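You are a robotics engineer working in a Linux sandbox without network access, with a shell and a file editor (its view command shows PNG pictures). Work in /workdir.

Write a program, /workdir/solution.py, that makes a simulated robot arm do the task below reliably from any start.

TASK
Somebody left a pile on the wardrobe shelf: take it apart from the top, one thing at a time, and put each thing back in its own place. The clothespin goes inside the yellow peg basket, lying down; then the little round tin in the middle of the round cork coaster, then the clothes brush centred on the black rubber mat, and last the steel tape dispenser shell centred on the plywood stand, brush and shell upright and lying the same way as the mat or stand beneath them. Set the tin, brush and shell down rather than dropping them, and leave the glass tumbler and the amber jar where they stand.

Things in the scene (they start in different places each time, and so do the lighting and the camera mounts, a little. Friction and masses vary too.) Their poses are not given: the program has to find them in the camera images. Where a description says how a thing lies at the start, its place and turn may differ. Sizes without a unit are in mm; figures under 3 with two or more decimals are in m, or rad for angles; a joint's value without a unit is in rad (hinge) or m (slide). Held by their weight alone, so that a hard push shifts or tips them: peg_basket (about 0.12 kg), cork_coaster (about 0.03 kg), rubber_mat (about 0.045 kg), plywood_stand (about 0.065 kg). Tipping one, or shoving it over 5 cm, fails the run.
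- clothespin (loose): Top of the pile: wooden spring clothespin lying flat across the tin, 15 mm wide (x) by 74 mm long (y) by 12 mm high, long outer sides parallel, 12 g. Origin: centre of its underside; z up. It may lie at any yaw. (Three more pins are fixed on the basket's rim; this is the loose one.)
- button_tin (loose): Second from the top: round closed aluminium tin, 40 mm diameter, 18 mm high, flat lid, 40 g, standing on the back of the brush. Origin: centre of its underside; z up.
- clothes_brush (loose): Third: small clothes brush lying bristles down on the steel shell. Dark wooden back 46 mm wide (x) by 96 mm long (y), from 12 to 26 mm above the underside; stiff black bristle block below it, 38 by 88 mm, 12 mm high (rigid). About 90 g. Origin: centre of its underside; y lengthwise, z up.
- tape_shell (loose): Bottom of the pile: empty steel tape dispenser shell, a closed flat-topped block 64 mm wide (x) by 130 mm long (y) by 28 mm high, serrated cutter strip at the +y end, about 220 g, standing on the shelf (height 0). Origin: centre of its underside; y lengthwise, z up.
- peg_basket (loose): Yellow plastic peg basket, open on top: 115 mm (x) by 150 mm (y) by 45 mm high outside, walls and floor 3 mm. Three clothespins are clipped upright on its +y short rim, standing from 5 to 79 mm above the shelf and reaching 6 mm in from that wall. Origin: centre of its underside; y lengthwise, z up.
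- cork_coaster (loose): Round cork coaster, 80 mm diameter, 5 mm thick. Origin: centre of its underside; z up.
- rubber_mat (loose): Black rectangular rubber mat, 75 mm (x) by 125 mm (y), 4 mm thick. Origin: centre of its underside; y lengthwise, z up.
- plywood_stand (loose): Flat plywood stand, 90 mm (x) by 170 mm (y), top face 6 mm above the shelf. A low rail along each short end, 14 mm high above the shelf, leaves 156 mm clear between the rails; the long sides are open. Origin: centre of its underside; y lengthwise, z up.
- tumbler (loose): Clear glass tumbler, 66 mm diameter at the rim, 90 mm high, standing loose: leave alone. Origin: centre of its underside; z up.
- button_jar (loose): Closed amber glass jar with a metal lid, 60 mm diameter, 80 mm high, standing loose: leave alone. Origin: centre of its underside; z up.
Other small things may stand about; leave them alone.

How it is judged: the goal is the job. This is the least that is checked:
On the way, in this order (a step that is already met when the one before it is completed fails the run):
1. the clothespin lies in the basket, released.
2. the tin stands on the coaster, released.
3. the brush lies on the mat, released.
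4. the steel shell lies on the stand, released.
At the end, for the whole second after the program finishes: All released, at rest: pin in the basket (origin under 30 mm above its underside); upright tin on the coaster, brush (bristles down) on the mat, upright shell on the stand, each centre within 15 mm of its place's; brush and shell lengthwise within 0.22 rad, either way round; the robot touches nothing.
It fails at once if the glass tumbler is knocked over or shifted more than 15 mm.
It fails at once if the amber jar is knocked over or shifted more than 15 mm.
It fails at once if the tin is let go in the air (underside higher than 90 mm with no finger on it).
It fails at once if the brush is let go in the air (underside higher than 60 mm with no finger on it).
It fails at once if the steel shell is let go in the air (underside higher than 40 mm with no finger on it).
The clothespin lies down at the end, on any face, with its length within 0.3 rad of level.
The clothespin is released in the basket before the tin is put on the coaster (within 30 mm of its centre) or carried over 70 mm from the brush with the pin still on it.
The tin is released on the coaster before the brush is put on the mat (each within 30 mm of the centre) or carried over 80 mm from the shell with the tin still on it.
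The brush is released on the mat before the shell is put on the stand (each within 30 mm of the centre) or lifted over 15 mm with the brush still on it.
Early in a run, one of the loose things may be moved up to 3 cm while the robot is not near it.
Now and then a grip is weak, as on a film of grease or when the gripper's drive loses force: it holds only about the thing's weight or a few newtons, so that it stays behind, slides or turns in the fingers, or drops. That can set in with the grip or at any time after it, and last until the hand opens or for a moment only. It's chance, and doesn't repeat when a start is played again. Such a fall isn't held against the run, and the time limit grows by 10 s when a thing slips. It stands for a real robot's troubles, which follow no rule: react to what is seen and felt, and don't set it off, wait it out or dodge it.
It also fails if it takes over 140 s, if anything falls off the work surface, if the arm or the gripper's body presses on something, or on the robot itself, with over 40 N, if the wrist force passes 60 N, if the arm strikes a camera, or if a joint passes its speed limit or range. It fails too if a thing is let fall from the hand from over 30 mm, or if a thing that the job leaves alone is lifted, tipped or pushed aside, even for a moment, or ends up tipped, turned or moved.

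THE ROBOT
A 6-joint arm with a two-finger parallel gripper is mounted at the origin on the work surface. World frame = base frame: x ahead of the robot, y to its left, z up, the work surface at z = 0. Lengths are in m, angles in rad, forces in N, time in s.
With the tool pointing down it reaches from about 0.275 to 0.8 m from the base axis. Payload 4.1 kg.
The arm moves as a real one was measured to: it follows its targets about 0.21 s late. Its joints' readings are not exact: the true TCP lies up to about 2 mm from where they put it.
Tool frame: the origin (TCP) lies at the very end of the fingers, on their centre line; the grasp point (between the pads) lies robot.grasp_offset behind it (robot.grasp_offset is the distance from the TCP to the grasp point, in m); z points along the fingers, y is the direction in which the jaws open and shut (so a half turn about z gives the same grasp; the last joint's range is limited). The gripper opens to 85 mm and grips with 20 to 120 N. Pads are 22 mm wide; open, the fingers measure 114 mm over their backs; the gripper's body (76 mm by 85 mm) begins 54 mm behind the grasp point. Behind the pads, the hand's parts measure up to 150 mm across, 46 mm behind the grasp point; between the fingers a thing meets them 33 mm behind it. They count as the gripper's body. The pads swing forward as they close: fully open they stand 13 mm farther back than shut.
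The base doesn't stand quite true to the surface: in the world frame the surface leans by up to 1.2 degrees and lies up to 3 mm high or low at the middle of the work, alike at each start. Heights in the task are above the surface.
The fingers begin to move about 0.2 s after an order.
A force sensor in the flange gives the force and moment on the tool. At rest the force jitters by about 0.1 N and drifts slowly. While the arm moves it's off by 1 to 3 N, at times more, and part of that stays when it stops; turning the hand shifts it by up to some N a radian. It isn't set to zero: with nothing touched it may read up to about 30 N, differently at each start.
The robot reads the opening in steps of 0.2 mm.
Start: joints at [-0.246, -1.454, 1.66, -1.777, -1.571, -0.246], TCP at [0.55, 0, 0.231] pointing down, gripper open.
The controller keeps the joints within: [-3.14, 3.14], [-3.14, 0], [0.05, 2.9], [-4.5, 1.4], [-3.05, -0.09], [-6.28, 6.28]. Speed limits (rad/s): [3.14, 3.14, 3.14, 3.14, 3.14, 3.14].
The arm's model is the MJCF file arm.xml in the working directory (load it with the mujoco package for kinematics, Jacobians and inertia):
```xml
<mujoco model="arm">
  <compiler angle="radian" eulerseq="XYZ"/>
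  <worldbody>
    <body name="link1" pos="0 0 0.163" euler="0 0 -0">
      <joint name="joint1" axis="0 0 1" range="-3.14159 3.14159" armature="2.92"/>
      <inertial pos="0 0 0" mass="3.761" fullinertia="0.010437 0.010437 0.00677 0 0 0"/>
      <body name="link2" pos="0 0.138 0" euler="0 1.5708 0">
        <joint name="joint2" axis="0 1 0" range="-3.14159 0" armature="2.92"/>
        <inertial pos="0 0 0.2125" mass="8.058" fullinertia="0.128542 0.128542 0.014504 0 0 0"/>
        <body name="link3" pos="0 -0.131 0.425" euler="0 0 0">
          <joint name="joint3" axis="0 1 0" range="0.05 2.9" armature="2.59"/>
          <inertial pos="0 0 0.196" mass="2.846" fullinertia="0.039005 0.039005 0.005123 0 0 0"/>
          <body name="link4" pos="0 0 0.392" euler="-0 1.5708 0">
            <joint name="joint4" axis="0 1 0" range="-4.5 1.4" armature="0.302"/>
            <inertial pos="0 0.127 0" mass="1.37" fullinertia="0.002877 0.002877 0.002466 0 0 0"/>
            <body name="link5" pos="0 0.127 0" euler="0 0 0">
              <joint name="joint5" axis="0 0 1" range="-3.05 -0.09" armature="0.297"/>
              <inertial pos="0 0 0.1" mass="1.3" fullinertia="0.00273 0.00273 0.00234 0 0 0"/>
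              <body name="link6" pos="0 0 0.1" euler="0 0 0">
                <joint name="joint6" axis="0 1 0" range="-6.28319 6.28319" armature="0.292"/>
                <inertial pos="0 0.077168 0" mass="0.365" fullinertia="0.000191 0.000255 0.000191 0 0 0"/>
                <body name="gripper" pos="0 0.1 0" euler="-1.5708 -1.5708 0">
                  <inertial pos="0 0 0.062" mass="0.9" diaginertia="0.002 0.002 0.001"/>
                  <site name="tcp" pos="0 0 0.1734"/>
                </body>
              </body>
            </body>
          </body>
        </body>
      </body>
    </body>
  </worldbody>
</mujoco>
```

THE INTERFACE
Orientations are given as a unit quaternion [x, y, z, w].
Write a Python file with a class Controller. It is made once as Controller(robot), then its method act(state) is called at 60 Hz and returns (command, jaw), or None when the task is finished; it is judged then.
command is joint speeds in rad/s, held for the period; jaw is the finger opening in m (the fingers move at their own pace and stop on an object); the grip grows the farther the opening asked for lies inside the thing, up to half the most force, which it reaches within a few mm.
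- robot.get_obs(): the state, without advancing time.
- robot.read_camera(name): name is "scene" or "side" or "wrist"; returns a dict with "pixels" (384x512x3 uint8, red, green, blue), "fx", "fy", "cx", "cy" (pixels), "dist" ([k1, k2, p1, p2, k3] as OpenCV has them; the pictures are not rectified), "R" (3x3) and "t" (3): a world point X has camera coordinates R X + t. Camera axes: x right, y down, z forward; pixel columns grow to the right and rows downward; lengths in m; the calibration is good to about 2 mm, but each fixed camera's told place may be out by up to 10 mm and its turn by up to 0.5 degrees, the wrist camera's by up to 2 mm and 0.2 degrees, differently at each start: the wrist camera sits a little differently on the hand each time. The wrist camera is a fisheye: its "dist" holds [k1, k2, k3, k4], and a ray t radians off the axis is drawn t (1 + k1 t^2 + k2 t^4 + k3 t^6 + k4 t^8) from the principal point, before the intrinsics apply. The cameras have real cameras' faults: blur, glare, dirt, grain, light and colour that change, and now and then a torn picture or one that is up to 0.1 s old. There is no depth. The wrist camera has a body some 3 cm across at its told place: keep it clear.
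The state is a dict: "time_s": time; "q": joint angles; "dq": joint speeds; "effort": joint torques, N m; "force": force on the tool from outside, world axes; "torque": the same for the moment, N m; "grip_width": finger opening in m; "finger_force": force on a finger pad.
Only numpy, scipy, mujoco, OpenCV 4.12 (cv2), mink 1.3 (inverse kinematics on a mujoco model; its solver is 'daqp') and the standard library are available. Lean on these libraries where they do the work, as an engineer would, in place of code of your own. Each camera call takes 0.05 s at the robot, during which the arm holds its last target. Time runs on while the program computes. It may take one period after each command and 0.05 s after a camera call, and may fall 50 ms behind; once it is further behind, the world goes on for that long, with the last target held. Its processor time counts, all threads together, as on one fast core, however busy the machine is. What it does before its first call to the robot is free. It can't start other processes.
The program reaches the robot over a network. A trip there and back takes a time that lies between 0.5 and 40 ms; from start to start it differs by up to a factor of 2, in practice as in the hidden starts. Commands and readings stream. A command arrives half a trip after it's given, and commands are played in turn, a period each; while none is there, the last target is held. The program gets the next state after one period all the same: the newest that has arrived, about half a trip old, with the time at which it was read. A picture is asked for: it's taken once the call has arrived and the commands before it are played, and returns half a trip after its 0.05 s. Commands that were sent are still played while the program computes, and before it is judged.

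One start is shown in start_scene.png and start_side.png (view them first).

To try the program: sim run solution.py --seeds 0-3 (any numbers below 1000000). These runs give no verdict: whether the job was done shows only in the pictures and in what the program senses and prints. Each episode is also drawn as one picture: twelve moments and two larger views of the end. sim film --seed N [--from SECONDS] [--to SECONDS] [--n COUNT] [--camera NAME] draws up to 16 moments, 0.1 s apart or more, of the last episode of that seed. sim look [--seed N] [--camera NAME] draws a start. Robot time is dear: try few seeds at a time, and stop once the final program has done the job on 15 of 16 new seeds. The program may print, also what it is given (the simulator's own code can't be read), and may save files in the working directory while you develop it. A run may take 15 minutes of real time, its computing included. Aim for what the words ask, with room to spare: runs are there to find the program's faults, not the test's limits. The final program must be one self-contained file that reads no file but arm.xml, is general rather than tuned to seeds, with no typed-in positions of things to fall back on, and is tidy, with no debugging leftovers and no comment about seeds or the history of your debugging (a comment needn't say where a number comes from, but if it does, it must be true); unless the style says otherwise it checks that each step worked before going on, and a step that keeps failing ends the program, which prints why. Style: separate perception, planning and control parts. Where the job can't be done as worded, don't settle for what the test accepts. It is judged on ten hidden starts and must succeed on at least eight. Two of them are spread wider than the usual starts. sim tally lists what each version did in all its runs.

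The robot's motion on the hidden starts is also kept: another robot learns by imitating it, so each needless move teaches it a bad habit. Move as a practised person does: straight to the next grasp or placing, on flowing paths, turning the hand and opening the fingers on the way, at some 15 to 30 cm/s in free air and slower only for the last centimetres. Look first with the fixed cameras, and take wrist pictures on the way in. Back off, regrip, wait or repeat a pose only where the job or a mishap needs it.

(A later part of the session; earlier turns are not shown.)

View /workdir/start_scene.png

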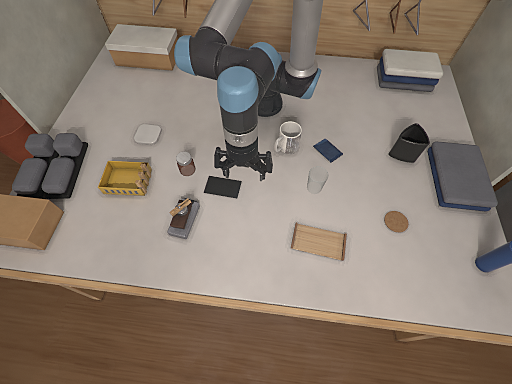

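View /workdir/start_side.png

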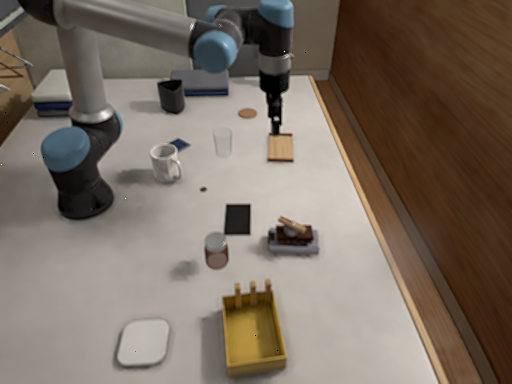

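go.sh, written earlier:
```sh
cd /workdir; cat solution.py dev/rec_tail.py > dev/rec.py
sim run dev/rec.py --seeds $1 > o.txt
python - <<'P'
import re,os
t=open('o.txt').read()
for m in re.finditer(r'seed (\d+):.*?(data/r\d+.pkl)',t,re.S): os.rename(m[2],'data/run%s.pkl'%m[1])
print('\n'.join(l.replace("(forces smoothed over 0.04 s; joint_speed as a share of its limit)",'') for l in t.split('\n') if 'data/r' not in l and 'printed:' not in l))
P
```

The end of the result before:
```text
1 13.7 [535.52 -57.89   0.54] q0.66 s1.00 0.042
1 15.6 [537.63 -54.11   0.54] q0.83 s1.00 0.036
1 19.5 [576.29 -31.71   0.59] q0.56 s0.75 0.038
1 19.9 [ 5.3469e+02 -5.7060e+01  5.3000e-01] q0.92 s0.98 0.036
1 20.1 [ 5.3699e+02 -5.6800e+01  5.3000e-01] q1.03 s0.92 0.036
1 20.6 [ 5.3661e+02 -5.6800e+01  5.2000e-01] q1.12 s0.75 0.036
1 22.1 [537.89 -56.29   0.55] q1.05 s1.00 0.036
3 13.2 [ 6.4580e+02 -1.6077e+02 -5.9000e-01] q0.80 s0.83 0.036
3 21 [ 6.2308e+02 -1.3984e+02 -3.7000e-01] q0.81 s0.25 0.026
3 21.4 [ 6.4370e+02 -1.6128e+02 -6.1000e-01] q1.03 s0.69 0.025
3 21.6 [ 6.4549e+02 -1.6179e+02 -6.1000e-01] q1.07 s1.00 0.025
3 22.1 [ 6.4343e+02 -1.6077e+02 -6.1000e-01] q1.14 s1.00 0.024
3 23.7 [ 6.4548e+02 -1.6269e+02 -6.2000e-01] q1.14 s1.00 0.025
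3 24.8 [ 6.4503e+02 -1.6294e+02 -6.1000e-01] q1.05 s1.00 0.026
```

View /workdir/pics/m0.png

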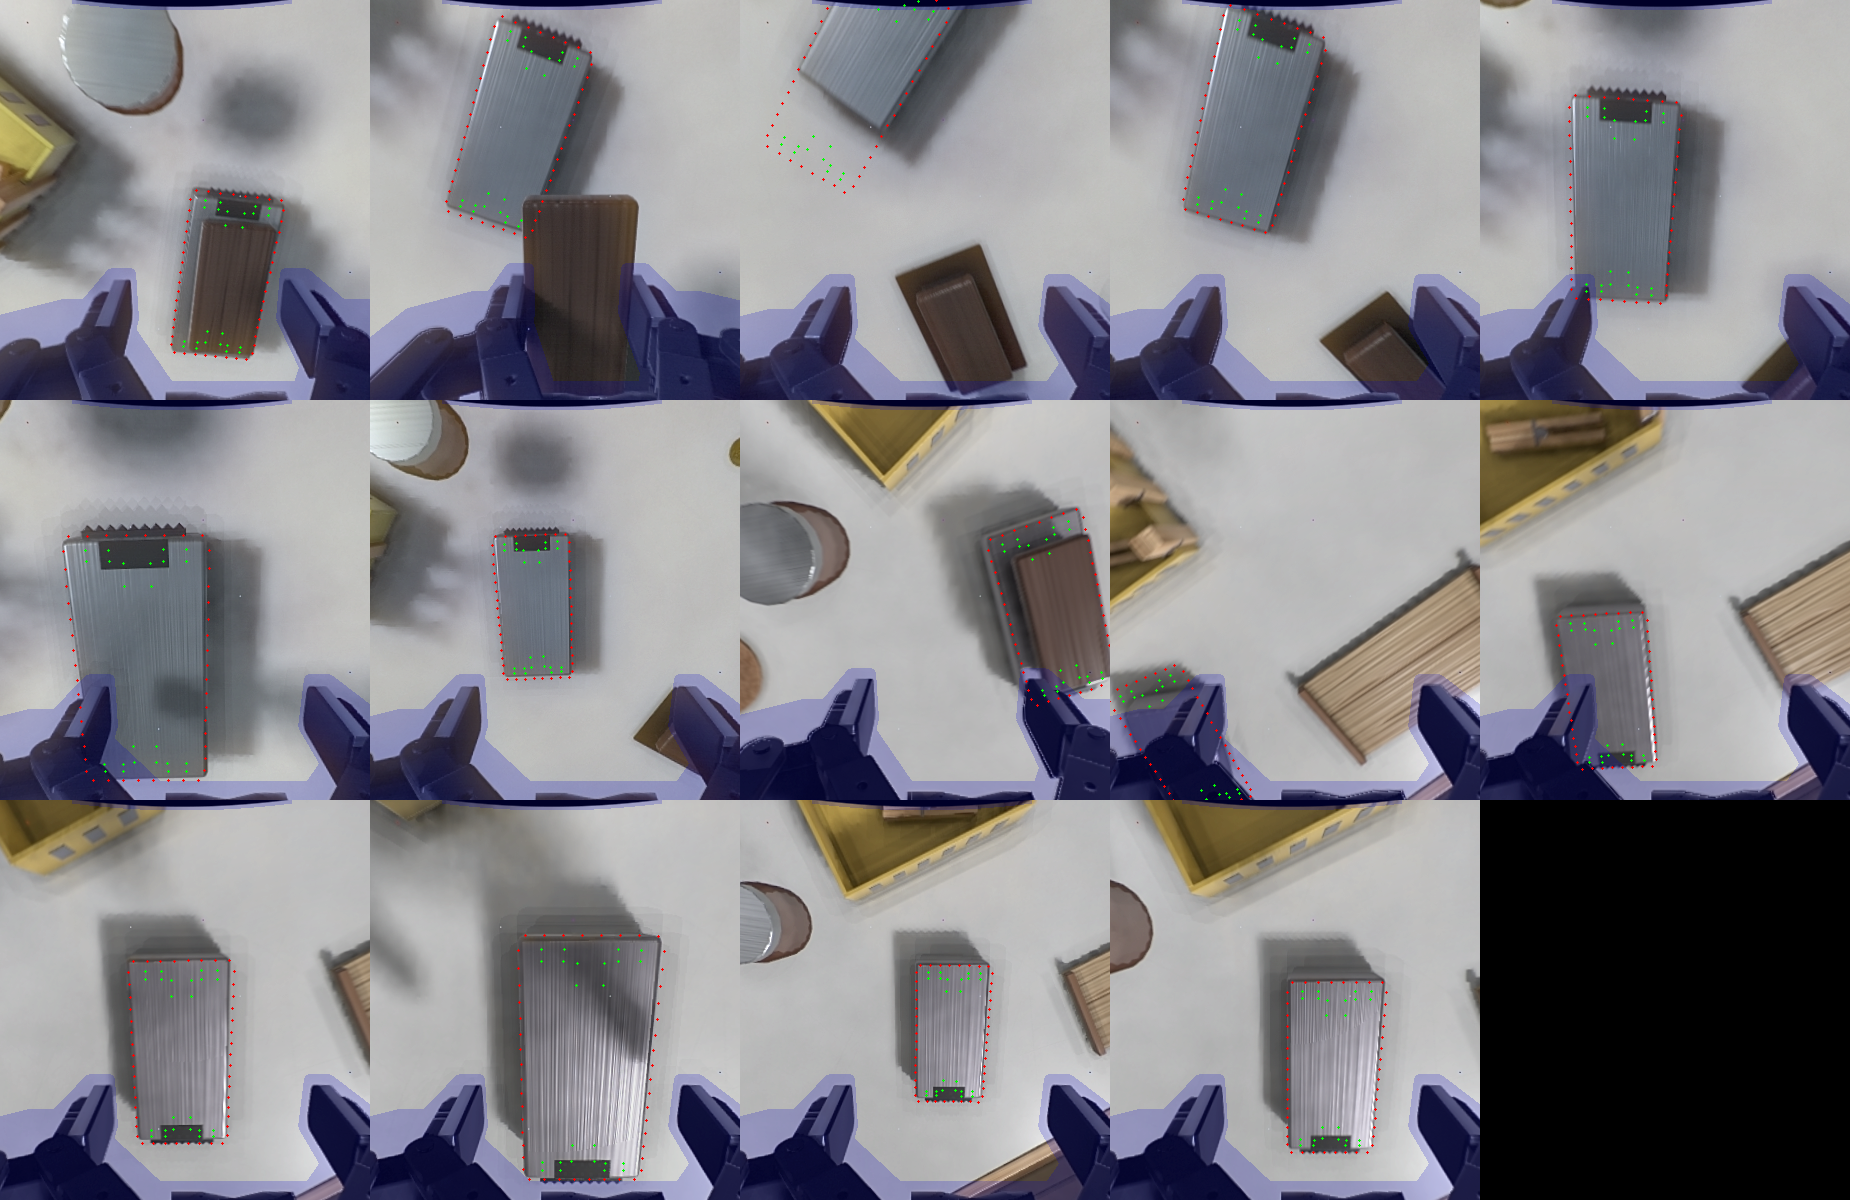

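```bash
cd /workdir; export OMP_NUM_THREADS=1; python - <<'E'
import sys,re;sys.path.insert(0,'dev');from ed import edit
s=open('solution.py').read()
def between(a,b): i=s.index(a);return s[i:s.index(b,i)]
edit(
("from dataclasses import dataclass, field","from dataclasses import dataclass"),
("    sure: bool = True ","    quality: float = 1.0  # of its match in the picture taken as it was gripped\n    sure: bool = True "),
("    LEVELS = 4\n","    LEVELS = 4\n    PAR = 0.4  # what a visible part of an outline must score to count in its favour\n"),
("""        score = found @ expected.ravel().astype(np.float32)
""","""        score = found @ expected.ravel().astype(np.float32)
        score -= self.PAR * self.sample(self.masks[level], level, top, shifts).mean(axis=1)
"""),
("    return Fit(pose, best, *view.coverage(shape, np.r_[pose[:2], guess.base], turn(pose[2])))",
"    seen, fixed = view.coverage(shape, np.r_[pose[:2], guess.base], turn(pose[2]))\n    return Fit(pose, best + View.PAR * seen, seen, fixed)"),
("np.array([offset[0], 0, offset[1]])","np.array([offset[0], grip.origin[1], offset[1]])"),
("""        return view.match(shape, origin, hand[:3, :3] @ turn(0, pitch), shifts, step)
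""","""        return (view.match(shape, origin, hand[:3, :3] @ turn(0, pitch), shifts, step)
                - 3.0 * np.linalg.norm(offsets - start[:2], axis=1) - 0.1 * abs(pitch - start[2]))
"""),
("min(reach / 3, 0.004), 0.0006,","min(reach / 2, 0.004), 0.0006,"),
("return best / max(seen, 0.3), origin","return (best + View.PAR * seen) / max(seen, 0.3), origin"),
("        self.mount = None ","        self.landmarks = {}  # (position, the scene camera's error there), from the wrist camera\n        self.mount = None "),
(between("    def _sightings(","    def _find_pile"),'''    def _sightings(self, views, name, base):
        """Yields, for each free spot of the right colour, the thing's fits there in all views."""
        shape, tried = SHAPES[name], []
        for view in views.values():
            for spot in colour_spots(view, shape, base, 3):
                if self._vacant(spot) and all(np.linalg.norm(spot - other) > 0.03 for other in tried):
                    fit = fit_thing(view, Thing(shape, np.r_[spot, 0], base), 0.03, np.pi / 2)
                    tried += [fit.pose[:2]] if fit.seen > 0.8 else []
                    if fit.quality > 0.4:
                        yield self._fit_all(views, Thing(shape, fit.pose, base), 0.022, 0.05)

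    def _adopt(self, name, sightings, least, plenty):
        """Takes the first sighting that scores `plenty`, or else the best one over `least`."""
        best = {}
        for fits in sightings:
            best = max(best, fits, key=agreed_score)
            if agreed_score(best) > plenty:
                break
        if agreed_score(best) <= least:
            raise JobFailed(f'cannot find the {name}')
        self.things[name] = Thing(SHAPES[name], agreed_pose(best))
        self.in_scene[name] = best.get('scene')
        if 'wrist' in best and best['wrist'].seen > 0.8 and best['wrist'].quality > 0.9:
            self._note_landmark(name, best['wrist'].pose)

'''),
("name, 0.0), 0.55)","name, 0.0), 0.55, 0.9)"),
("[self._fit_all(views, guess, 0.015, 0) for guess in guesses], 0.0)","(self._fit_all(views, guess, 0.015, 0) for guess in guesses), 0.0, 0.7)"),
(between("\n    def notice_moves","    def supports"),'''        self.in_scene['pin'] = layers['pin'].get('scene')

    def _note_landmark(self, name, pose):
        fit = self.in_scene.get(name)
        if fit and fit.quality > 0.7 and np.linalg.norm(fit.pose[:2] - pose[:2]) < 0.025:
            self.landmarks[name] = pose[:2], fit.pose[:2] - pose[:2]

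    def _scene_error(self, point):
        """The scene camera's error at a point: a shift and a gentle slope, fitted to the landmarks."""
        points, errors = map(np.array, zip(*self.landmarks.values()))
        usual = np.linalg.norm(errors - np.median(errors, axis=0), axis=1) < 0.012
        terms = np.c_[np.ones(len(points)), points - point][usual]
        prior = np.diag([0.002 / 0.015, 0.002 / 0.01, 0.002 / 0.01]) ** 2
        return np.linalg.solve(terms.T @ terms + prior, terms.T @ errors[usual])[0]

    def refresh(self, state, names):
        """Looks with the scene camera for things that have been moved, and corrects for its error."""
        view, _ = self.look('scene', state)
        for name in names:
            before, thing = self.in_scene[name], self.things[name]
            if before is None or before.fixed < 0.1:
                continue
            guess = Thing(thing.shape, before.pose)
            stayed = fit_thing(view, guess, 0.002, 0)
            if stayed.seen > 0.3 and stayed.quality < 0.85 * before.quality:
                fit = fit_thing(view, guess, 0.036, 0.3, pull=2.0)
                if fit.fixed > 0.1 and fit.quality > max(0.75 * before.quality, stayed.quality + 0.15):
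                    thing.pose = thing.pose + fit.pose - before.pose
                    self.in_scene[name] = before = fit
            if self.landmarks and before.quality > 0.7:
                thing.pose = before.pose - np.r_[self._scene_error(before.pose[:2]), 0]

    def track(self, view, name, reach, swing):
        """Updates a thing's pose from a wrist view. Returns whether it was seen well enough."""
        thing = self.things[name]
        glimpse = view.coverage(thing.shape, thing.frame[:3, 3], thing.frame[:3, :3])[0] < 0.45
        fit = fit_thing(view, thing, reach, 0 if glimpse else swing, pull=2.0)
        shift = np.r_[fit.pose[:2] - thing.pose[:2], 0]
        surprise = ramp(np.linalg.norm(shift), 0.006, 0.02)
        if fit.quality < self.LEAST_QUALITY + 0.15 * surprise or fit.fixed < 0.04 + 0.06 * surprise:
            return False
        for under in self.supports(name):
            under.pose = under.pose + shift
        thing.pose = fit.pose
        self._note_landmark(name, fit.pose)
        return True

'''),
(between("    def check_grip","    def seat_height"),'''    def new_grip(self, state, name):
        """How a thing sits in the fingers that have just closed on it."""
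        view, hand = self.look('wrist', state)
        thing = self.things[name]
        centred = np.linalg.inv(hand) @ thing.frame[:, 3] * [1, 0, 1, 1]
        pose = np.r_[(hand @ centred)[:2], np.arctan2(hand[1, 0], hand[0, 0])]
        fit = fit_thing(view, Thing(thing.shape, pose, thing.base), 0.004, 0, pull=10.0)
        self.in_scene[name] = None
        if fit.quality > self.LEAST_QUALITY:
            pose = fit.pose
        return Grip(name, transform(np.linalg.inv(hand), np.r_[pose[:2], thing.base]), quality=fit.quality)

    def check_grip(self, view, hand, grip):
        """Updates a Grip if the thing has slid or turned, then hides the thing in the view."""
        quality = fit_grip(view, hand, grip, 0.001, 0)[0]
        if quality < 0.8 * grip.quality:
            better, origin, pitch = fit_grip(view, hand, grip, 0.02, 0.8)
            if better > max(quality + 0.15, self.LEAST_QUALITY):
                grip.origin, grip.pitch, grip.quality, grip.sure = origin, pitch, better, False
            elif quality < 0.5 * grip.quality:
                grip.sure = False
        view.hide([transform(hand, grip.hull())])

'''),
("    def redirect(self, goal):",'''    def redirect(self, goal):'''),
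("SQUEEZE = 0.004","SQUEEZE = 0.0025"),
("""            if arm.position[2] + pad_setback(thing.shape.width) > thing.base + thing.shape.top - 0.006:
                return None
""","""            return None
"""),
(between("        self.eyes.notice_moves(","    def approach"),'''        self.eyes.refresh(arm.state, [PLACES[later] for later in PILE[PILE.index(name):]] + list(BYSTANDERS))
        yield from arm.wait(0.8, lambda: arm.state['finger_force'] > 10)
        grip = self.eyes.new_grip(arm.state, name)
        yield arm.command(arm.reference)
        if not arm.holding or abs(arm.state['grip_width'] - thing.shape.width) > 0.005:
            self.report(f"no proper grip on the {name}: opening {arm.state['grip_width'] * 1000:.0f} mm")
            return None
        return grip

'''),
("for before_drop in (0.15, 0.06, 0.0):","for before_drop in (0.07, 0.0):"),
("            if route.left < route.drop + before_drop - 0.03:","            if before_drop and route.left < route.drop + 0.04:"),
("                doubt = seen or not known\n","                doubt = seen or not (known or trusted)\n"),
("def approach(self, route, sight, lost):","def approach(self, route, sight, lost, trusted=False):"),
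("        if not (yield from self.approach(route, sight, lost)) and not lost():\n            raise JobFailed(f'cannot see the {PLACES[name]} under the hand')\n",
 "        yield from self.approach(route, sight, lost, trusted=True)\n"),
("else 0.035\n","else 0.022\n"),
("0.001 if grip.sure else 0.008","0.001 if grip.sure else 0.01"),
("        return self.eyes.track(self.wrist_view(), name, 0.012, 0.15)\n","""        view = self.wrist_view()
        seen = self.eyes.track(view, name, 0.012, 0.15)
        if seen and not place.shape.hollow:
            view.hide([transform(thing.frame, thing.shape.hull())])
            self.eyes.track(view, PLACES[name], 0.02, 0.1)
        return seen
"""),
)
E
python dev/t6.py; python dev/t3.py; bash dev/go.sh 1,3,4,5
```

```text
1 13.7 [535.52 -57.89   0.54] q0.66 s1.00 0.045
1 15.6 [537.63 -54.11   0.54] q0.83 s1.00 0.039
1 19.5 [545.12 -52.     0.6 ] q0.78 s0.56 0.042
1 19.9 [ 5.3469e+02 -5.7570e+01  5.3000e-01] q0.93 s0.97 0.039
1 20.1 [ 5.3699e+02 -5.6800e+01  5.3000e-01] q1.03 s0.92 0.038
1 20.6 [ 5.368e+02 -5.629e+01  5.300e-01] q1.13 s0.74 0.041
1 22.1 [537.89 -56.29   0.55] q1.05 s1.00 0.042
3 13.2 [ 6.4580e+02 -1.6077e+02 -5.9000e-01] q0.80 s0.83 0.043
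3 21 [ 6.2308e+02 -1.3984e+02 -3.7000e-01] q0.81 s0.25 0.044
3 21.4 [ 6.4420e+02 -1.6128e+02 -6.1000e-01] q1.03 s0.69 0.042
3 21.6 [ 6.4549e+02 -1.6179e+02 -6.1000e-01] q1.07 s1.00 0.040
3 22.1 [ 6.4343e+02 -1.6077e+02 -6.1000e-01] q1.14 s1.00 0.042
3 23.7 [ 6.4548e+02 -1.6269e+02 -6.2000e-01] q1.14 s1.00 0.042
3 24.8 [ 6.4503e+02 -1.6294e+02 -6.1000e-01] q1.05 s1.00 0.043
0 1.56 [0.6, 0.49] [[455.0, -201.0], [477.0, 186.0]] gap 0.092 basket jar
1 1.65 [1.09, 0.58] [[465.0, -197.0], [454.0, 207.0]] gap 0.042 basket jar
2 1.62 [0.96, 0.57] [[492.0, -239.0], [418.0, 165.0]] gap 0.046 shell tumbler
3 1.81 [0.87, 0.46] [[476.0, -235.0], [405.0, 164.0]] gap 0.044 basket jar
4 1.81 [0.53, 0.48] [[514.0, -156.0], [467.0, 246.0]] gap 0.024 stand jar
5 1.69 [0.86, 0.3] [[538.0, -236.0], [426.0, 197.0]] gap 0.058 stand jar
6 1.84 [0.74, 0.41] [[445.0, -162.0], [414.0, 219.0]] gap 0.090 basket tumbler
7 1.39 [0.88, 0.57] [[413.0, -207.0], [445.0, 224.0]] gap 0.042 coaster tumbler
8 1.49 [0.86, 0.44] [[445.0, -192.0], [400.0, 291.0]] gap 0.028 mat jar
9 1.71 [0.69, 0.46] [[389.0, -208.0], [440.0, 174.0]] gap 0.062 mat tumbler
10 1.59 [0.96, 0.58] [[463.0, -177.0], [397.0, 188.0]] gap 0.062 mat jar
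11 1.18 [1.05, 0.58] [[438.0, -252.0], [420.0, 224.0]] gap 0.031 stand jar
12 1.08 [1.13, 0.48] [[413.0, -227.0], [330.0, 222.0]] gap 0.067 basket tumbler
13 1.00 [1.05, 0.39] [[437.0, -250.0], [424.0, 224.0]] gap 0.036 stand jar
14 1.52 [0.21, 0.11] [[448.0, -245.0], [442.0, 408.0]] gap -0.002 mat tumbler
15 1.70 [0.95, 0.5] [[315.0, -254.0], [368.0, 282.0]] gap 0.029 basket jar
16 1.53 [0.76, 0.55] [[488.0, -265.0], [357.0, 306.0]] gap 0.029 mat jar
17 1.17 [0.96, 0.58] [[411.0, -212.0], [414.0, 205.0]] gap 0.061 stand tumbler
18 0.84 [0.73, 0.51] [[404.0, -178.0], [454.0, 177.0]] gap 0.061 mat tumbler
19 1.51 [0.79, 0.58] [[372.0, -242.0], [416.0, 198.0]] gap 0.034 shell jar
20 1.11 [0.92, 0.64] [[358.0, -330.0], [423.0, 172.0]] gap 0.094 stand jar
21 1.28 [0.89, 0.66] [[415.0, -183.0], [413.0, 207.0]] gap 0.038 basket tumbler
22 1.10 [0.91, 0.53] [[449.0, -215.0], [424.0, 164.0]] gap 0.028 basket tumbler
23 1.16 [0.83, 0.63] [[449.0, -227.0], [420.0, 182.0]] gap 0.039 shell jar
seed 1: ran (30.12 s, 0.9 s of it while the program computed)
  peaks : {'wrist_N': 11.88, 'joint_speed': 0.48}
       5.8 s  the pin is in its place
      11.4 s  the tin is in its place
      17.4 s  the brush is in its place
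      20.4 s  the shell has slipped out of the fingers
      28.0 s  the shell is in its place
seed 3: ran (49.79 s, 0.87 s of it while the program computed)
  peaks : {'wrist_N': 8.6, 'joint_speed': 0.46}
       7.0 s  the pin is in its place
      12.3 s  the tin is in its place
      18.9 s  the brush is in its place
      48.4 s  stopping: the shell is still not in its place after 5 attempts
seed 4: ran (32.22 s, 1.58 s of it while the program computed)
  peaks : {'wrist_N': 19.81, 'joint_speed': 0.22}
       3.8 s  the pin has slipped out of the fingers
      10.5 s  the pin is in its place
      16.7 s  the tin is in its place
      23.2 s  the brush is in its place
      30.1 s  the shell is in its place
seed 5: ran (31.29 s, 1.1 s of it while the program computed)
  peaks : {'wrist_N': 12.47, 'joint_speed': 0.32}
       8.5 s  the pin is in its place
      15.0 s  the tin is in its place
      22.0 s  the brush is in its place
      29.2 s  the shell is in its place
seed 1 drawn, picture: /workdir/pics/film_32_1.png
seed 3 drawn, picture: /workdir/pics/film_32_3.png
seed 4 drawn, picture: /workdir/pics/film_32_4.png
seed 5 drawn, picture: /workdir/pics/film_32_5.png
4 run
```

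```bash
cd /workdir; export OMP_NUM_THREADS=1; python dev/an.py 4 0 9 | grep -v ' sc '; cp pics/p.png pics/p1.png; python dev/an.py 1 18 30 | grep -v ' sc '; cp pics/p.png pics/p2.png; python dev/an.py 3 19 33
```

View /workdir/pics/m0.png

View /workdir/pics/p2.png

View /workdir/pics/p1.png

View /workdir/pics/film_32_4.png

```text
  2.1 pin     wr q1.02 s1.00 f0.33 [635.5 194.1] 0.293 d [1.8 1.5 0.3] b0.072
  2.4 pin     wr q1.11 s0.85 f0.23 [635.5 194.1] 0.318 d [0.  0.  1.4] b0.072
  3.4 pin     wr q0.75 s0.52 f0.23 [639.  194.6] 0.318 d [3.5 0.5 0. ] b0.072
  4.5 pin     wr q0.55 s1.00 f0.33 [627.6 186.8] 0.177 d [-7.4 -8.1 10.1] b0.000
  4.5 pin     wr q0.58 s1.00 f0.33 [637.4 183.9] 0.343 d [-6.6  1.9 19.5] b0.000
  4.5 pin     wr q0.57 s1.00 f0.33 [637.2 184.3] 0.355 d [ -6.8 -45.8  20.2] b0.000
  4.5 pin     wr q1.03 s0.81 f0.29 [637.2 194.9] 0.326 d [ 2.3  0.  18.6] b0.072
  4.5 pin     wr q1.01 s0.83 f0.31 [637.  195.2] 0.312 d [25.   5.2 17.8] b0.072
  4.5 pin     wr q1.02 s0.81 f0.29 [637.2 194.9] 0.326 d [-22.8  -3.2  18.6] b0.072
  4.5 pin     wr q1.01 s0.83 f0.31 [637.2 195.3] 0.309 d [-14.9 -42.8  17.6] b0.072
  4.5 pin     wr q0.85 s0.81 f0.31 [627.5 188.3] 0.304 d [-7.5 -6.6 17.3] b0.054
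  4.5 pin     wr q0.85 s0.81 f0.31 [627.2 188. ] 0.304 d [23.2  6.  17.3] b0.054
  4.5 pin     wr q0.85 s0.82 f0.32 [627.1 188.1] 0.304 d [-24.9  -9.9  17.3] b0.054
  4.5 pin     wr q0.81 s0.82 f0.29 [632.9 189.8] 0.324 d [-19.1 -40.2  18.5] b0.054
  4.5 pin     wr q0.73 s0.85 f0.33 [613.2 179. ] 0.284 d [-21.8 -15.9  16.2] b0.028
  4.5 pin     wr q0.74 s0.83 f0.33 [613.3 179.3] 0.301 d [17.3  5.3 17.1] b0.028
  4.5 pin     wr q0.73 s0.83 f0.33 [613.  179.4] 0.304 d [-39.  -10.7  17.3] b0.028
  4.5 pin     wr q0.45 s1.00 f0.33 [630.5 193.1] 0.091 d [ 10.5 -36.9   5.2] b0.028
  4.5 pin     wr q1.02 s0.81 f0.29 [637.2 194.9] 0.326 d [0. 0. 0.] b0.072
  5.5 pin     wr q1.00 s1.00 f0.33 [637.2 194.9] 0.318 d [ 0.   0.  -0.5] b0.072
  7.3 pin     wr q0.72 s0.51 f0.21 [639.2 194.9] 0.318 d [2. 0. 0.] b0.072
  8.8 pin     GRIP q0.58 [0. 0. 1.] 0.00 0.001
  8.8 basket  wr q0.91 s0.92 f0.29 [497.3 504.9] 1.413 d [ 6.4  0.5 -0.3] b0.000
 18.7 shell   wr q0.93 s0.92 f0.27 [536.  -58.6] 0.533 d [-4.8 -0.5 -3.5] b0.000
 19.0 shell   wr q0.97 s1.00 f0.33 [537.  -56.1] 0.557 d [1.  2.5 1.4] b0.000
 20.0 shell   wr q1.46 s0.42 f0.17 [537.1 -56.2] -2.584 d [0. 0. 0.] b0.000
 21.3 shell   wr q1.06 s1.00 f0.33 [537.8 -56.3] 0.560 d [ 0.5 -1.1 31.9] b0.000
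 21.3 shell   wr q1.05 s1.00 f0.33 [537.6 -56.2] 0.564 d [ -2.4 -14.2  32.1] b0.000
 21.6 shell   wr q1.05 s1.00 f0.33 [537.8 -56.3] 0.550 d [ 0.   0.  -0.5] b0.000
 22.0 shell   wr q1.06 s1.00 f0.33 [536.8 -56.8] 0.560 d [-1.  -0.5  0.5] b0.000
 24.0 shell   wr q1.49 s0.42 f0.17 [536.7 -56.2] -2.582 d [0.  0.5 0. ] b0.000
 26.4 shell   GRIP q1.58 [ 0.  0. -1.] 0.00 0.001
 26.4 stand   wr q0.54 s0.19 f0.02 [466.6 465.5] -1.699 d [0.8 2.  0. ] b0.000
 26.8 shell   GRIP q1.73 [ 0.  0. -1.] 0.00 0.001
 26.8 stand   wr q0.83 s0.21 f0.04 [466.4 464.2] -1.699 d [0.5 0.8 0. ] b0.000
 28.0 shell   wr q1.73 s0.47 f0.17 [467.1 464.2] -1.699 d [0.7 0.  0. ] b0.006
 28.0 stand   wr q1.02 s0.52 f0.17 [465.6 464.2] -1.691 d [-0.8  0.   0.4] b0.000
 21.1 shell   wr q0.92 s0.67 f0.21 [ 644.6 -161.4] -0.621 d [-3.2  6.7 -1.4] b0.000
 21.4 shell   wr q1.07 s1.00 f0.33 [ 645.1 -161.4] -0.612 d [0.5 0.  0.5] b0.000
 22.0 stand   sc q1.29 s1.00 f0.33 [714.2  34.8] 1.478 d [0. 0. 0.] b0.000
 22.4 shell   wr q0.87 s0.42 f0.17 [ 643.6 -160.9] 2.530 d [-1.5  0.5  0. ] b0.000
 23.7 shell   GRIP q0.96 [ 0.5  0.  -1. ] 0.00 0.001
 23.7 stand   wr q1.10 s0.50 f0.10 [714.2  33.3] 1.453 d [ 4.2 -0.5 -1.4] b0.000
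 24.1 shell   GRIP q0.89 [-0.5  0.  -1. ] 0.00 0.001
 24.1 stand   wr q1.07 s0.29 f0.13 [713.2  32.8] 1.453 d [-1.  -0.5  0. ] b0.000
 25.3 shell   wr q1.08 s0.62 f0.17 [717.4  45.5] 1.428 d [ 4.2 12.7 -1.4] b0.006
 25.3 stand   wr q1.12 s0.31 f0.15 [712.9  32.8] 1.453 d [-0.3  0.   0. ] b0.000
 25.4 shell   wr q1.17 s0.62 f0.17 [717.4  45.5] 1.428 d [0. 0. 0.] b0.006
 26.0 shell   wr q1.20 s0.96 f0.31 [713.1  31.5] 1.462 d [ -4.3 -14.    1.9] b0.006
 26.4 shell   wr q1.25 s0.77 f0.17 [713.1  31. ] 1.442 d [ 0.  -0.5 -1.1] b0.006
 28.3 stand   sc q1.12 s0.58 f0.27 [715.5  34.8] 1.478 d [1.3 0.  0. ] b0.000
 28.7 shell   wr q1.01 s0.42 f0.17 [713.7  31.5] 1.442 d [0.5 0.5 0. ] b0.006
 29.5 shell   GRIP q1.13 [ 0.  0. -1.] 0.00 0.001
 29.5 stand   wr q0.89 s0.25 f0.08 [713.1  32.1] 1.478 d [ 1.9 -1.3  0. ] b0.000
 29.8 shell   GRIP q1.11 [ 0.  0. -1.] 0.00 0.001
 29.8 stand   wr q0.88 s0.25 f0.08 [713.1  32.1] 1.478 d [0. 0. 0.] b0.000
 31.1 shell   wr q1.09 s0.62 f0.17 [715.6  46. ] 1.468 d [ 2.5 13.9 -0.5] b0.006
 31.1 stand   wr q1.19 s0.32 f0.15 [713.9  32.9] 1.478 d [0.8 0.8 0. ] b0.000
 31.2 shell   wr q1.17 s0.62 f0.17 [715.6  46.5] 1.468 d [0.  0.5 0. ] b0.006
 31.8 shell   wr q1.21 s0.98 f0.31 [712.6  32. ] 1.478 d [ -3.  -14.5   0.5] b0.006
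 32.2 shell   wr q1.26 s0.77 f0.17 [712.6  31.5] 1.484 d [ 0.  -0.5  0.4] b0.006
```

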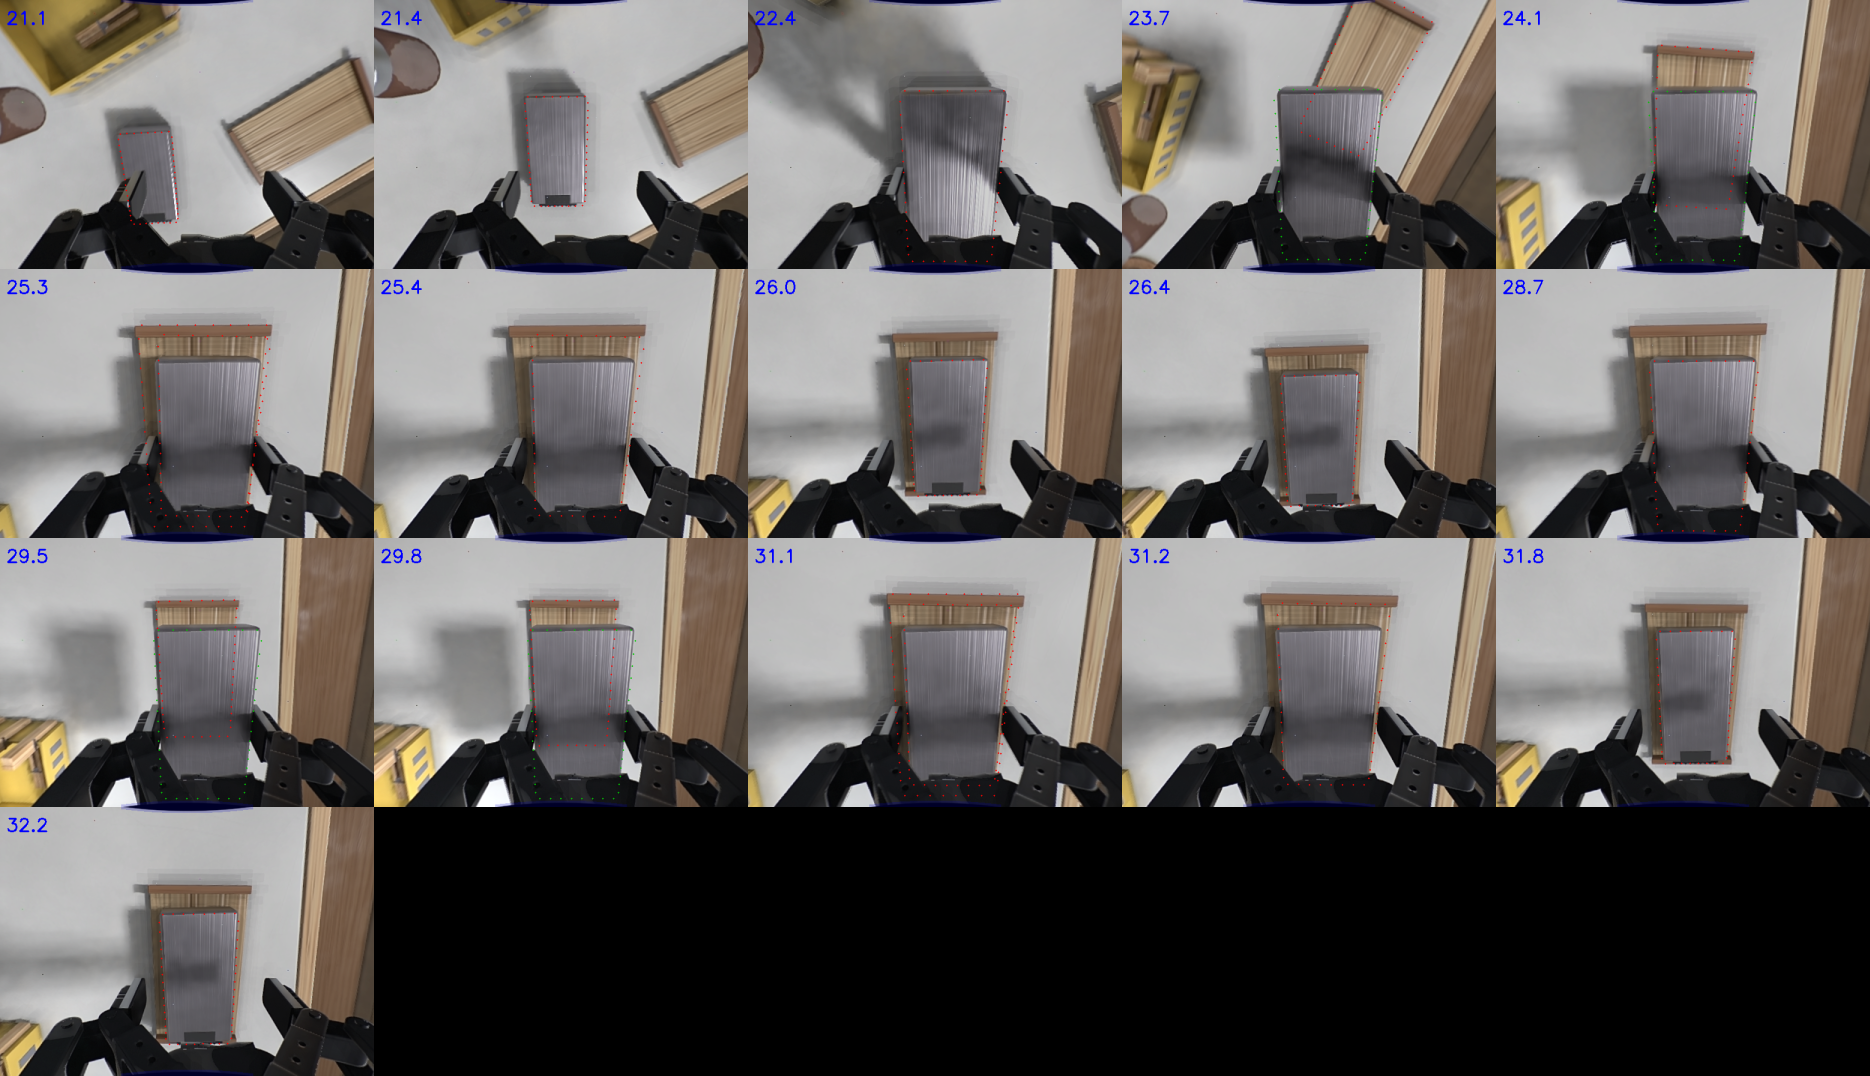

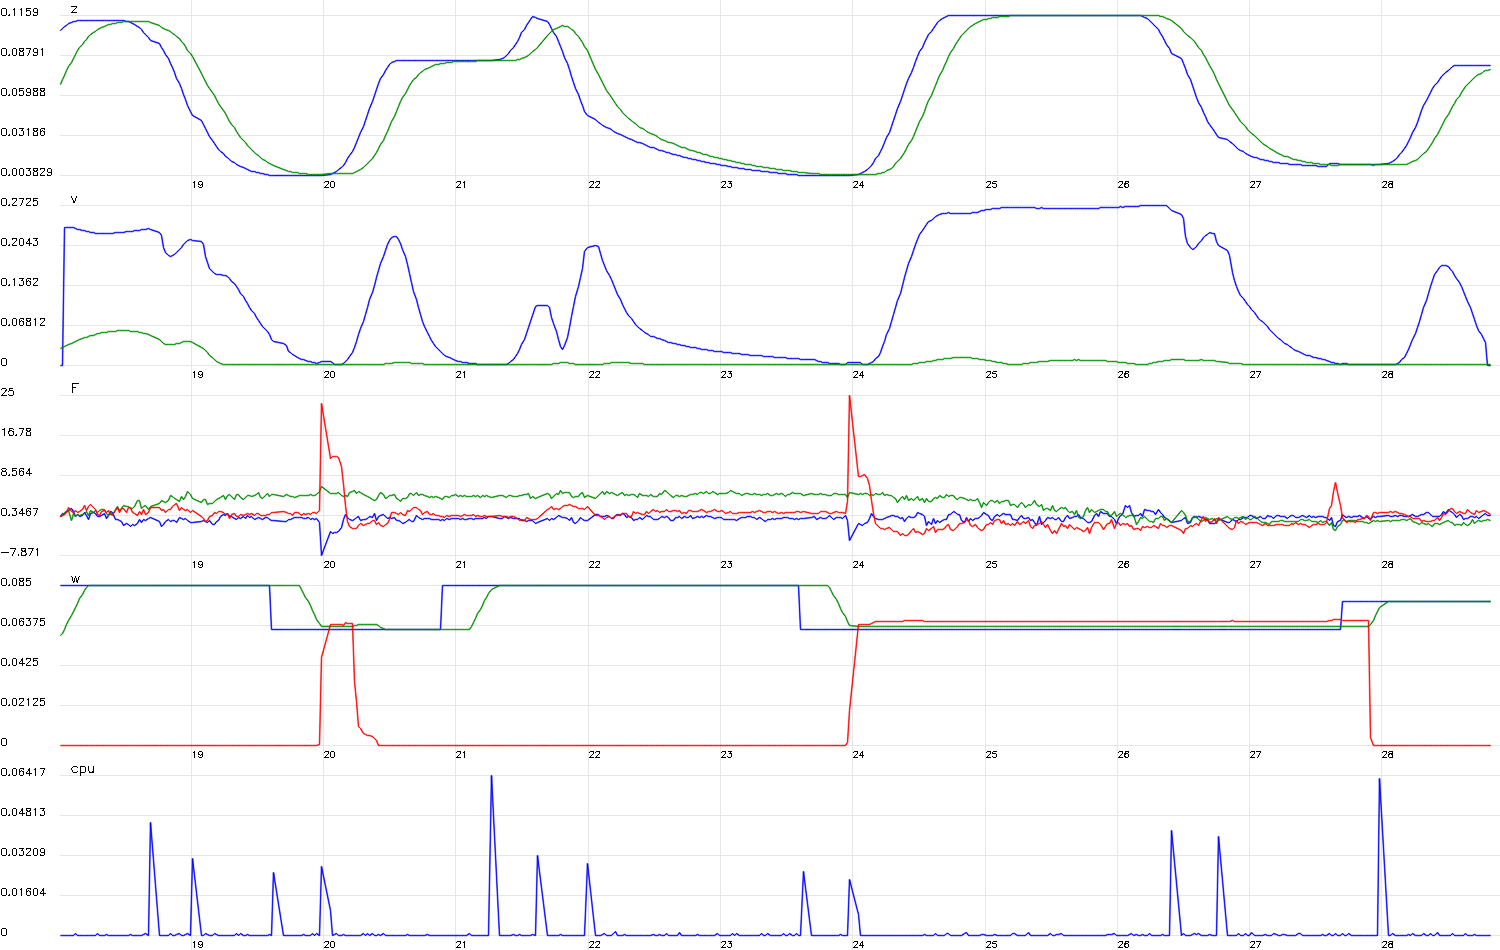

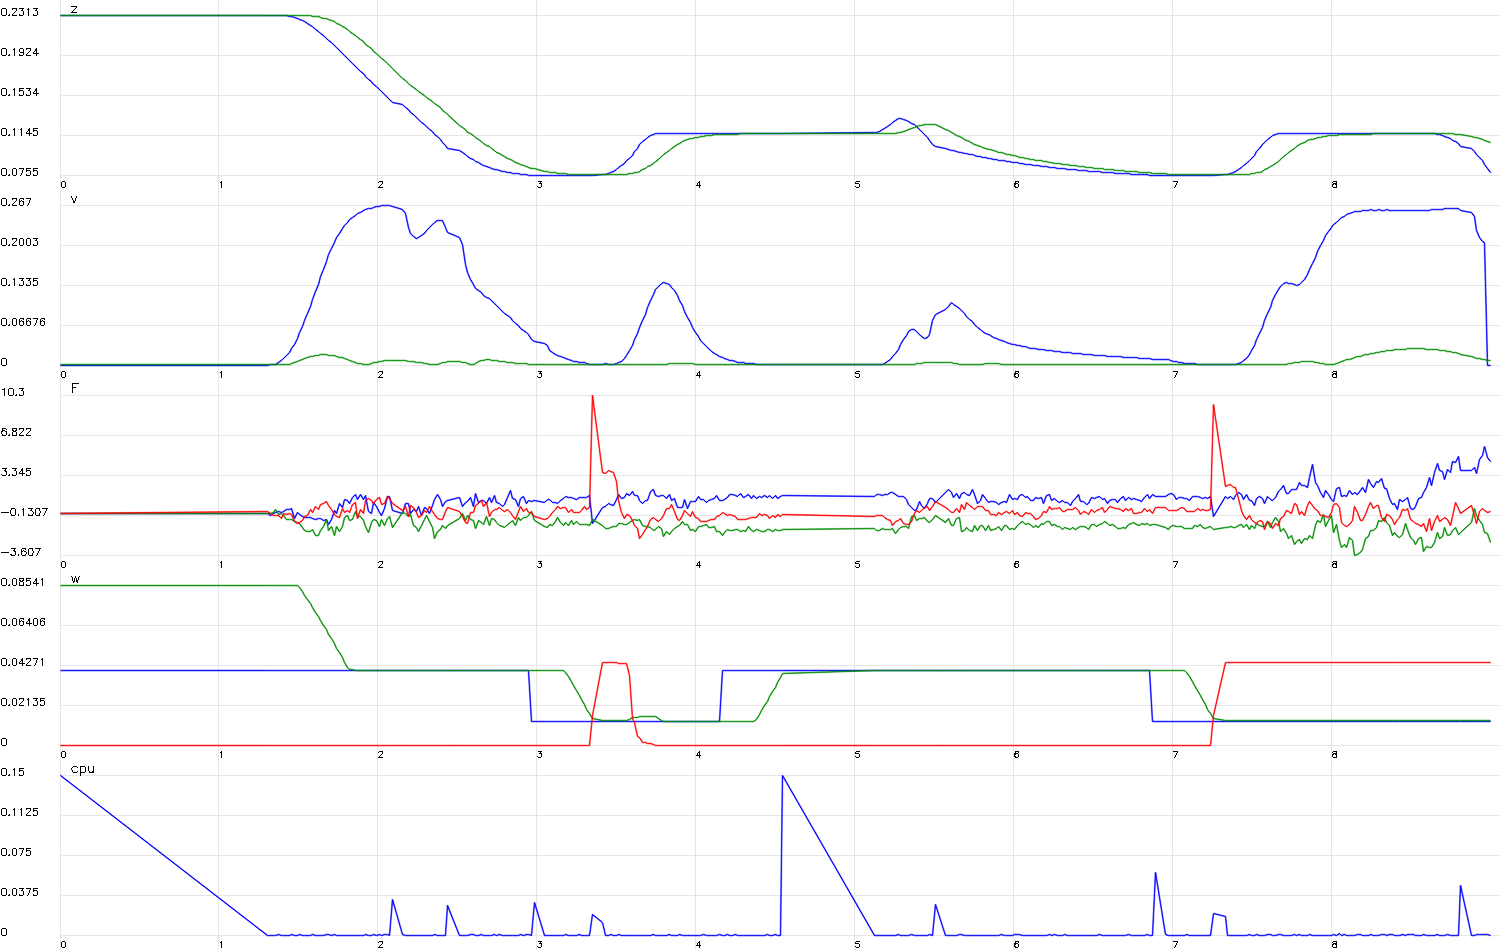

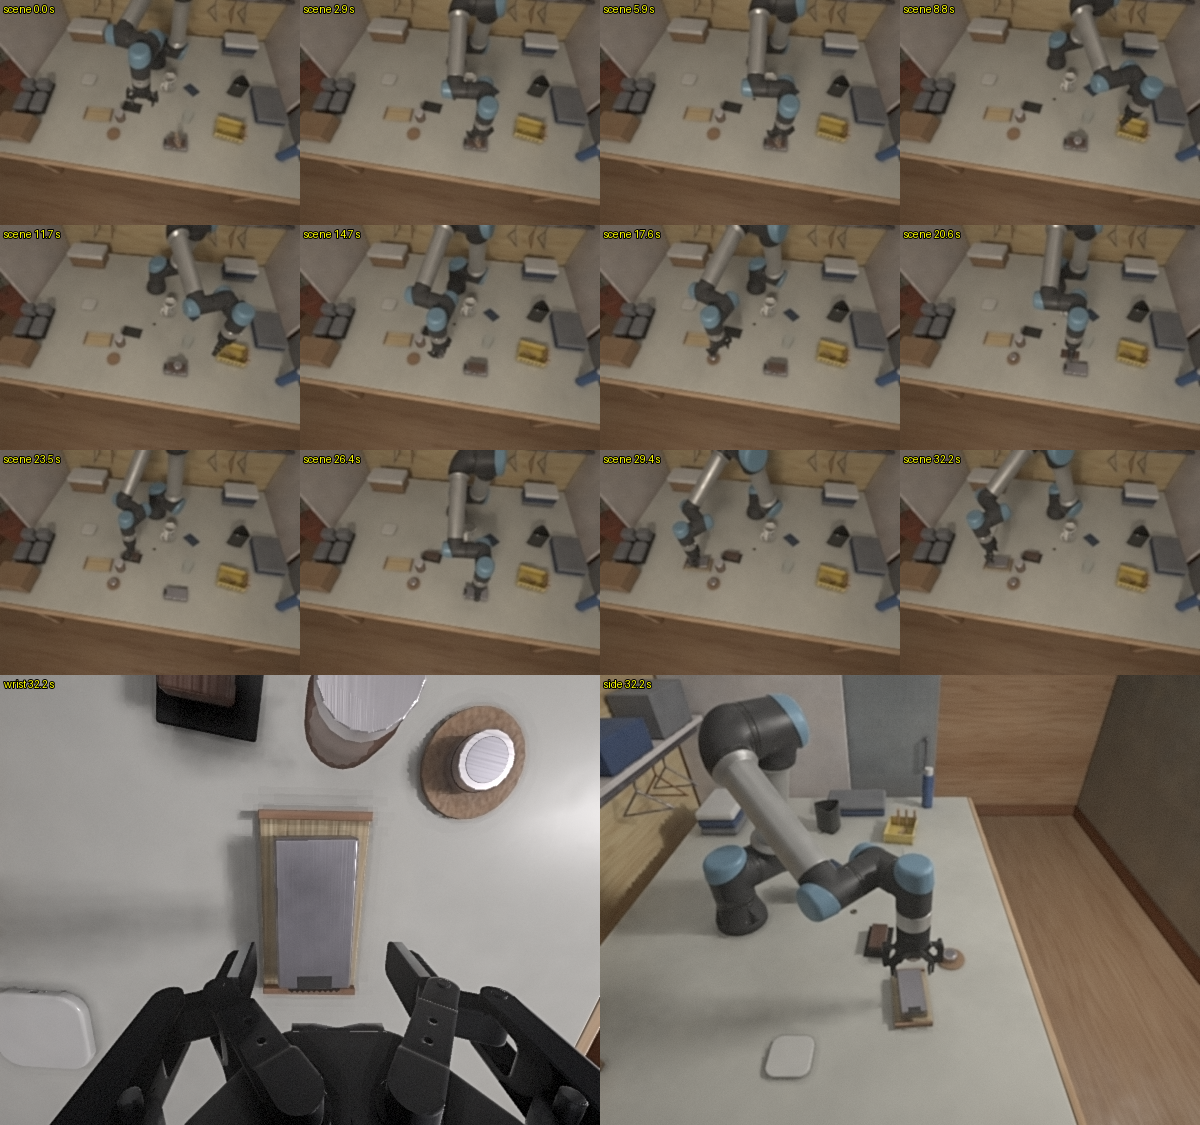

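```bash
cd /workdir; export OMP_NUM_THREADS=1; python - <<'E'
import sys,re;sys.path.insert(0,'dev');from ed import edit
s=open('solution.py').read()
def between(a,b): i=s.index(a);return s[i:s.index(b,i)]
edit(
("return (0.4 * ramp(light, 0.95, 0.75) + 0.6 * ramp(warm, 0.0, -0.03)) * ramp(warm, 0.14, 0.05)","return 0.4 * ramp(light, 0.95, 0.75) + 0.6 * ramp(warm, 0.0, -0.03) - ramp(warm, 0.05, 0.14)"),
("suits a material, 0 to 1.","suits a material; 1 is best."),
("Edges of a kind, or the likeness (-1 to 1) to a colour;","Edges of a kind, or the likeness to a colour (positive if alike);"),
("rotation, shifts, step):\n        \"\"\"How well","rotation, shifts, step, par=PAR):\n        \"\"\"How well"),
("score -= self.PAR *","score -= par *"),
("points - centre, step).reshape","points - centre, step, 0).reshape"),
("def track(self, view, name, reach, swing):","def track(self, view, name, reach, swing, pull=2.0):"),
("0 if glimpse else swing, pull=2.0)","0 if glimpse else swing, pull)"),
("name, 0.012, 0.15)","name, 0.012, 0.15, pull=10.0)"),
("SQUEEZE = 0.0025","SQUEEZE = 0.002"),
(between("        for attempt in range(self.ATTEMPTS):","        raise JobFailed(f'the {name} is still"),'''        thing, place, careful = self.things[name], self.things[PLACES[name]], False
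        for _ in range(self.ATTEMPTS):
            taken_from = thing.frame[:3, 3]
            grip = yield from self.pick(name, careful)
            if not (grip and (yield from self.place(grip)) and is_placed(thing, place)):
                yield from self.find_again(name)
            if is_placed(thing, place):
                return
            careful = not grip or np.linalg.norm(thing.frame[:3, 3] - taken_from) > 0.008
'''),
("            self.things[name] = thing\n","            self.things[name].pose, self.things[name].base = thing.pose, thing.base\n"),
("""        yield from arm.move_fingers(max(APPROACH_OPENING[name], arm.state['grip_width']))
""","""        yield from arm.move_fingers(max(SHAPES[name].width + RELEASE_GAP, arm.jaw))
        thing = self.things[name]
        self.lift = max(thing.base + thing.shape.top + 0.01 - arm.reference[2], 0)
        if self.lift > 0:
            yield from self.rise(self.lift + 0.03)
"""),
("""        yield from self.arm.wait(0.25)
""","""        yield from self.arm.wait(0.25)
        self.lift = 0.0
"""),
("height = goal[2] + drop + 0.01 if near","height = max(goal[2] + drop, arm.reference[2]) if near"),
("route.SETTLING = 0.008, 0.8","route.SETTLING = 0.01, 1.2"),
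)
E
bash dev/go.sh 3,6,7,8,14,21
```

```text
seed 3: ran (27.57 s, 1.41 s of it while the program computed)
  peaks : {'wrist_N': 8.05, 'joint_speed': 0.44}
       7.0 s  the pin is in its place
      12.2 s  the tin is in its place
      19.1 s  the brush is in its place
      25.4 s  the shell is in its place
seed 6: ran (41.43 s, 2.84 s of it while the program computed)
  peaks : {'wrist_N': 7.57, 'joint_speed': 0.52}
      14.6 s  the pin is not where it was
      16.1 s  the pin is in its place
      25.6 s  the tin is in its place
      33.0 s  the brush is in its place
      39.3 s  the shell is in its place
seed 7: ran (27.68 s, 0.92 s of it while the program computed)
  peaks : {'wrist_N': 12.18, 'joint_speed': 0.5}
       6.0 s  the pin is in its place
      11.1 s  the tin is in its place
      17.7 s  the brush is in its place
      25.5 s  the shell is in its place
seed 8: ran (37.67 s, 0.61 s of it while the program computed)
  peaks : {'wrist_N': 10.68, 'joint_speed': 0.36}
       7.6 s  the pin is in its place
      11.4 s  the tin has slipped out of the fingers
      18.3 s  the tin is in its place
      23.1 s  the brush has slipped out of the fingers
      28.5 s  the brush is in its place
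      35.5 s  the shell is in its place
seed 14: ran (29.64 s, 0.97 s of it while the program computed)
  peaks : {'wrist_N': 8.56, 'joint_speed': 0.42}
       5.9 s  the pin is in its place
      11.2 s  the tin is in its place
      18.5 s  the brush is in its place
      27.4 s  the shell is in its place
seed 21: ran (28.1 s, 1.43 s of it while the program computed)
  peaks : {'wrist_N': 9.17, 'joint_speed': 0.42}
       7.2 s  the pin is in its place
      13.4 s  the tin is in its place
      19.1 s  the brush is in its place
      25.9 s  the shell is in its place
seed 3 drawn, picture: /workdir/pics/film_38_3.png
seed 6 drawn, picture: /workdir/pics/film_38_6.png
seed 7 drawn, picture: /workdir/pics/film_38_7.png
seed 8 drawn, picture: /workdir/pics/film_38_8.png
seed 14 drawn, picture: /workdir/pics/film_38_14.png
seed 21 drawn, picture: /workdir/pics/film_38_21.png
6 run
```

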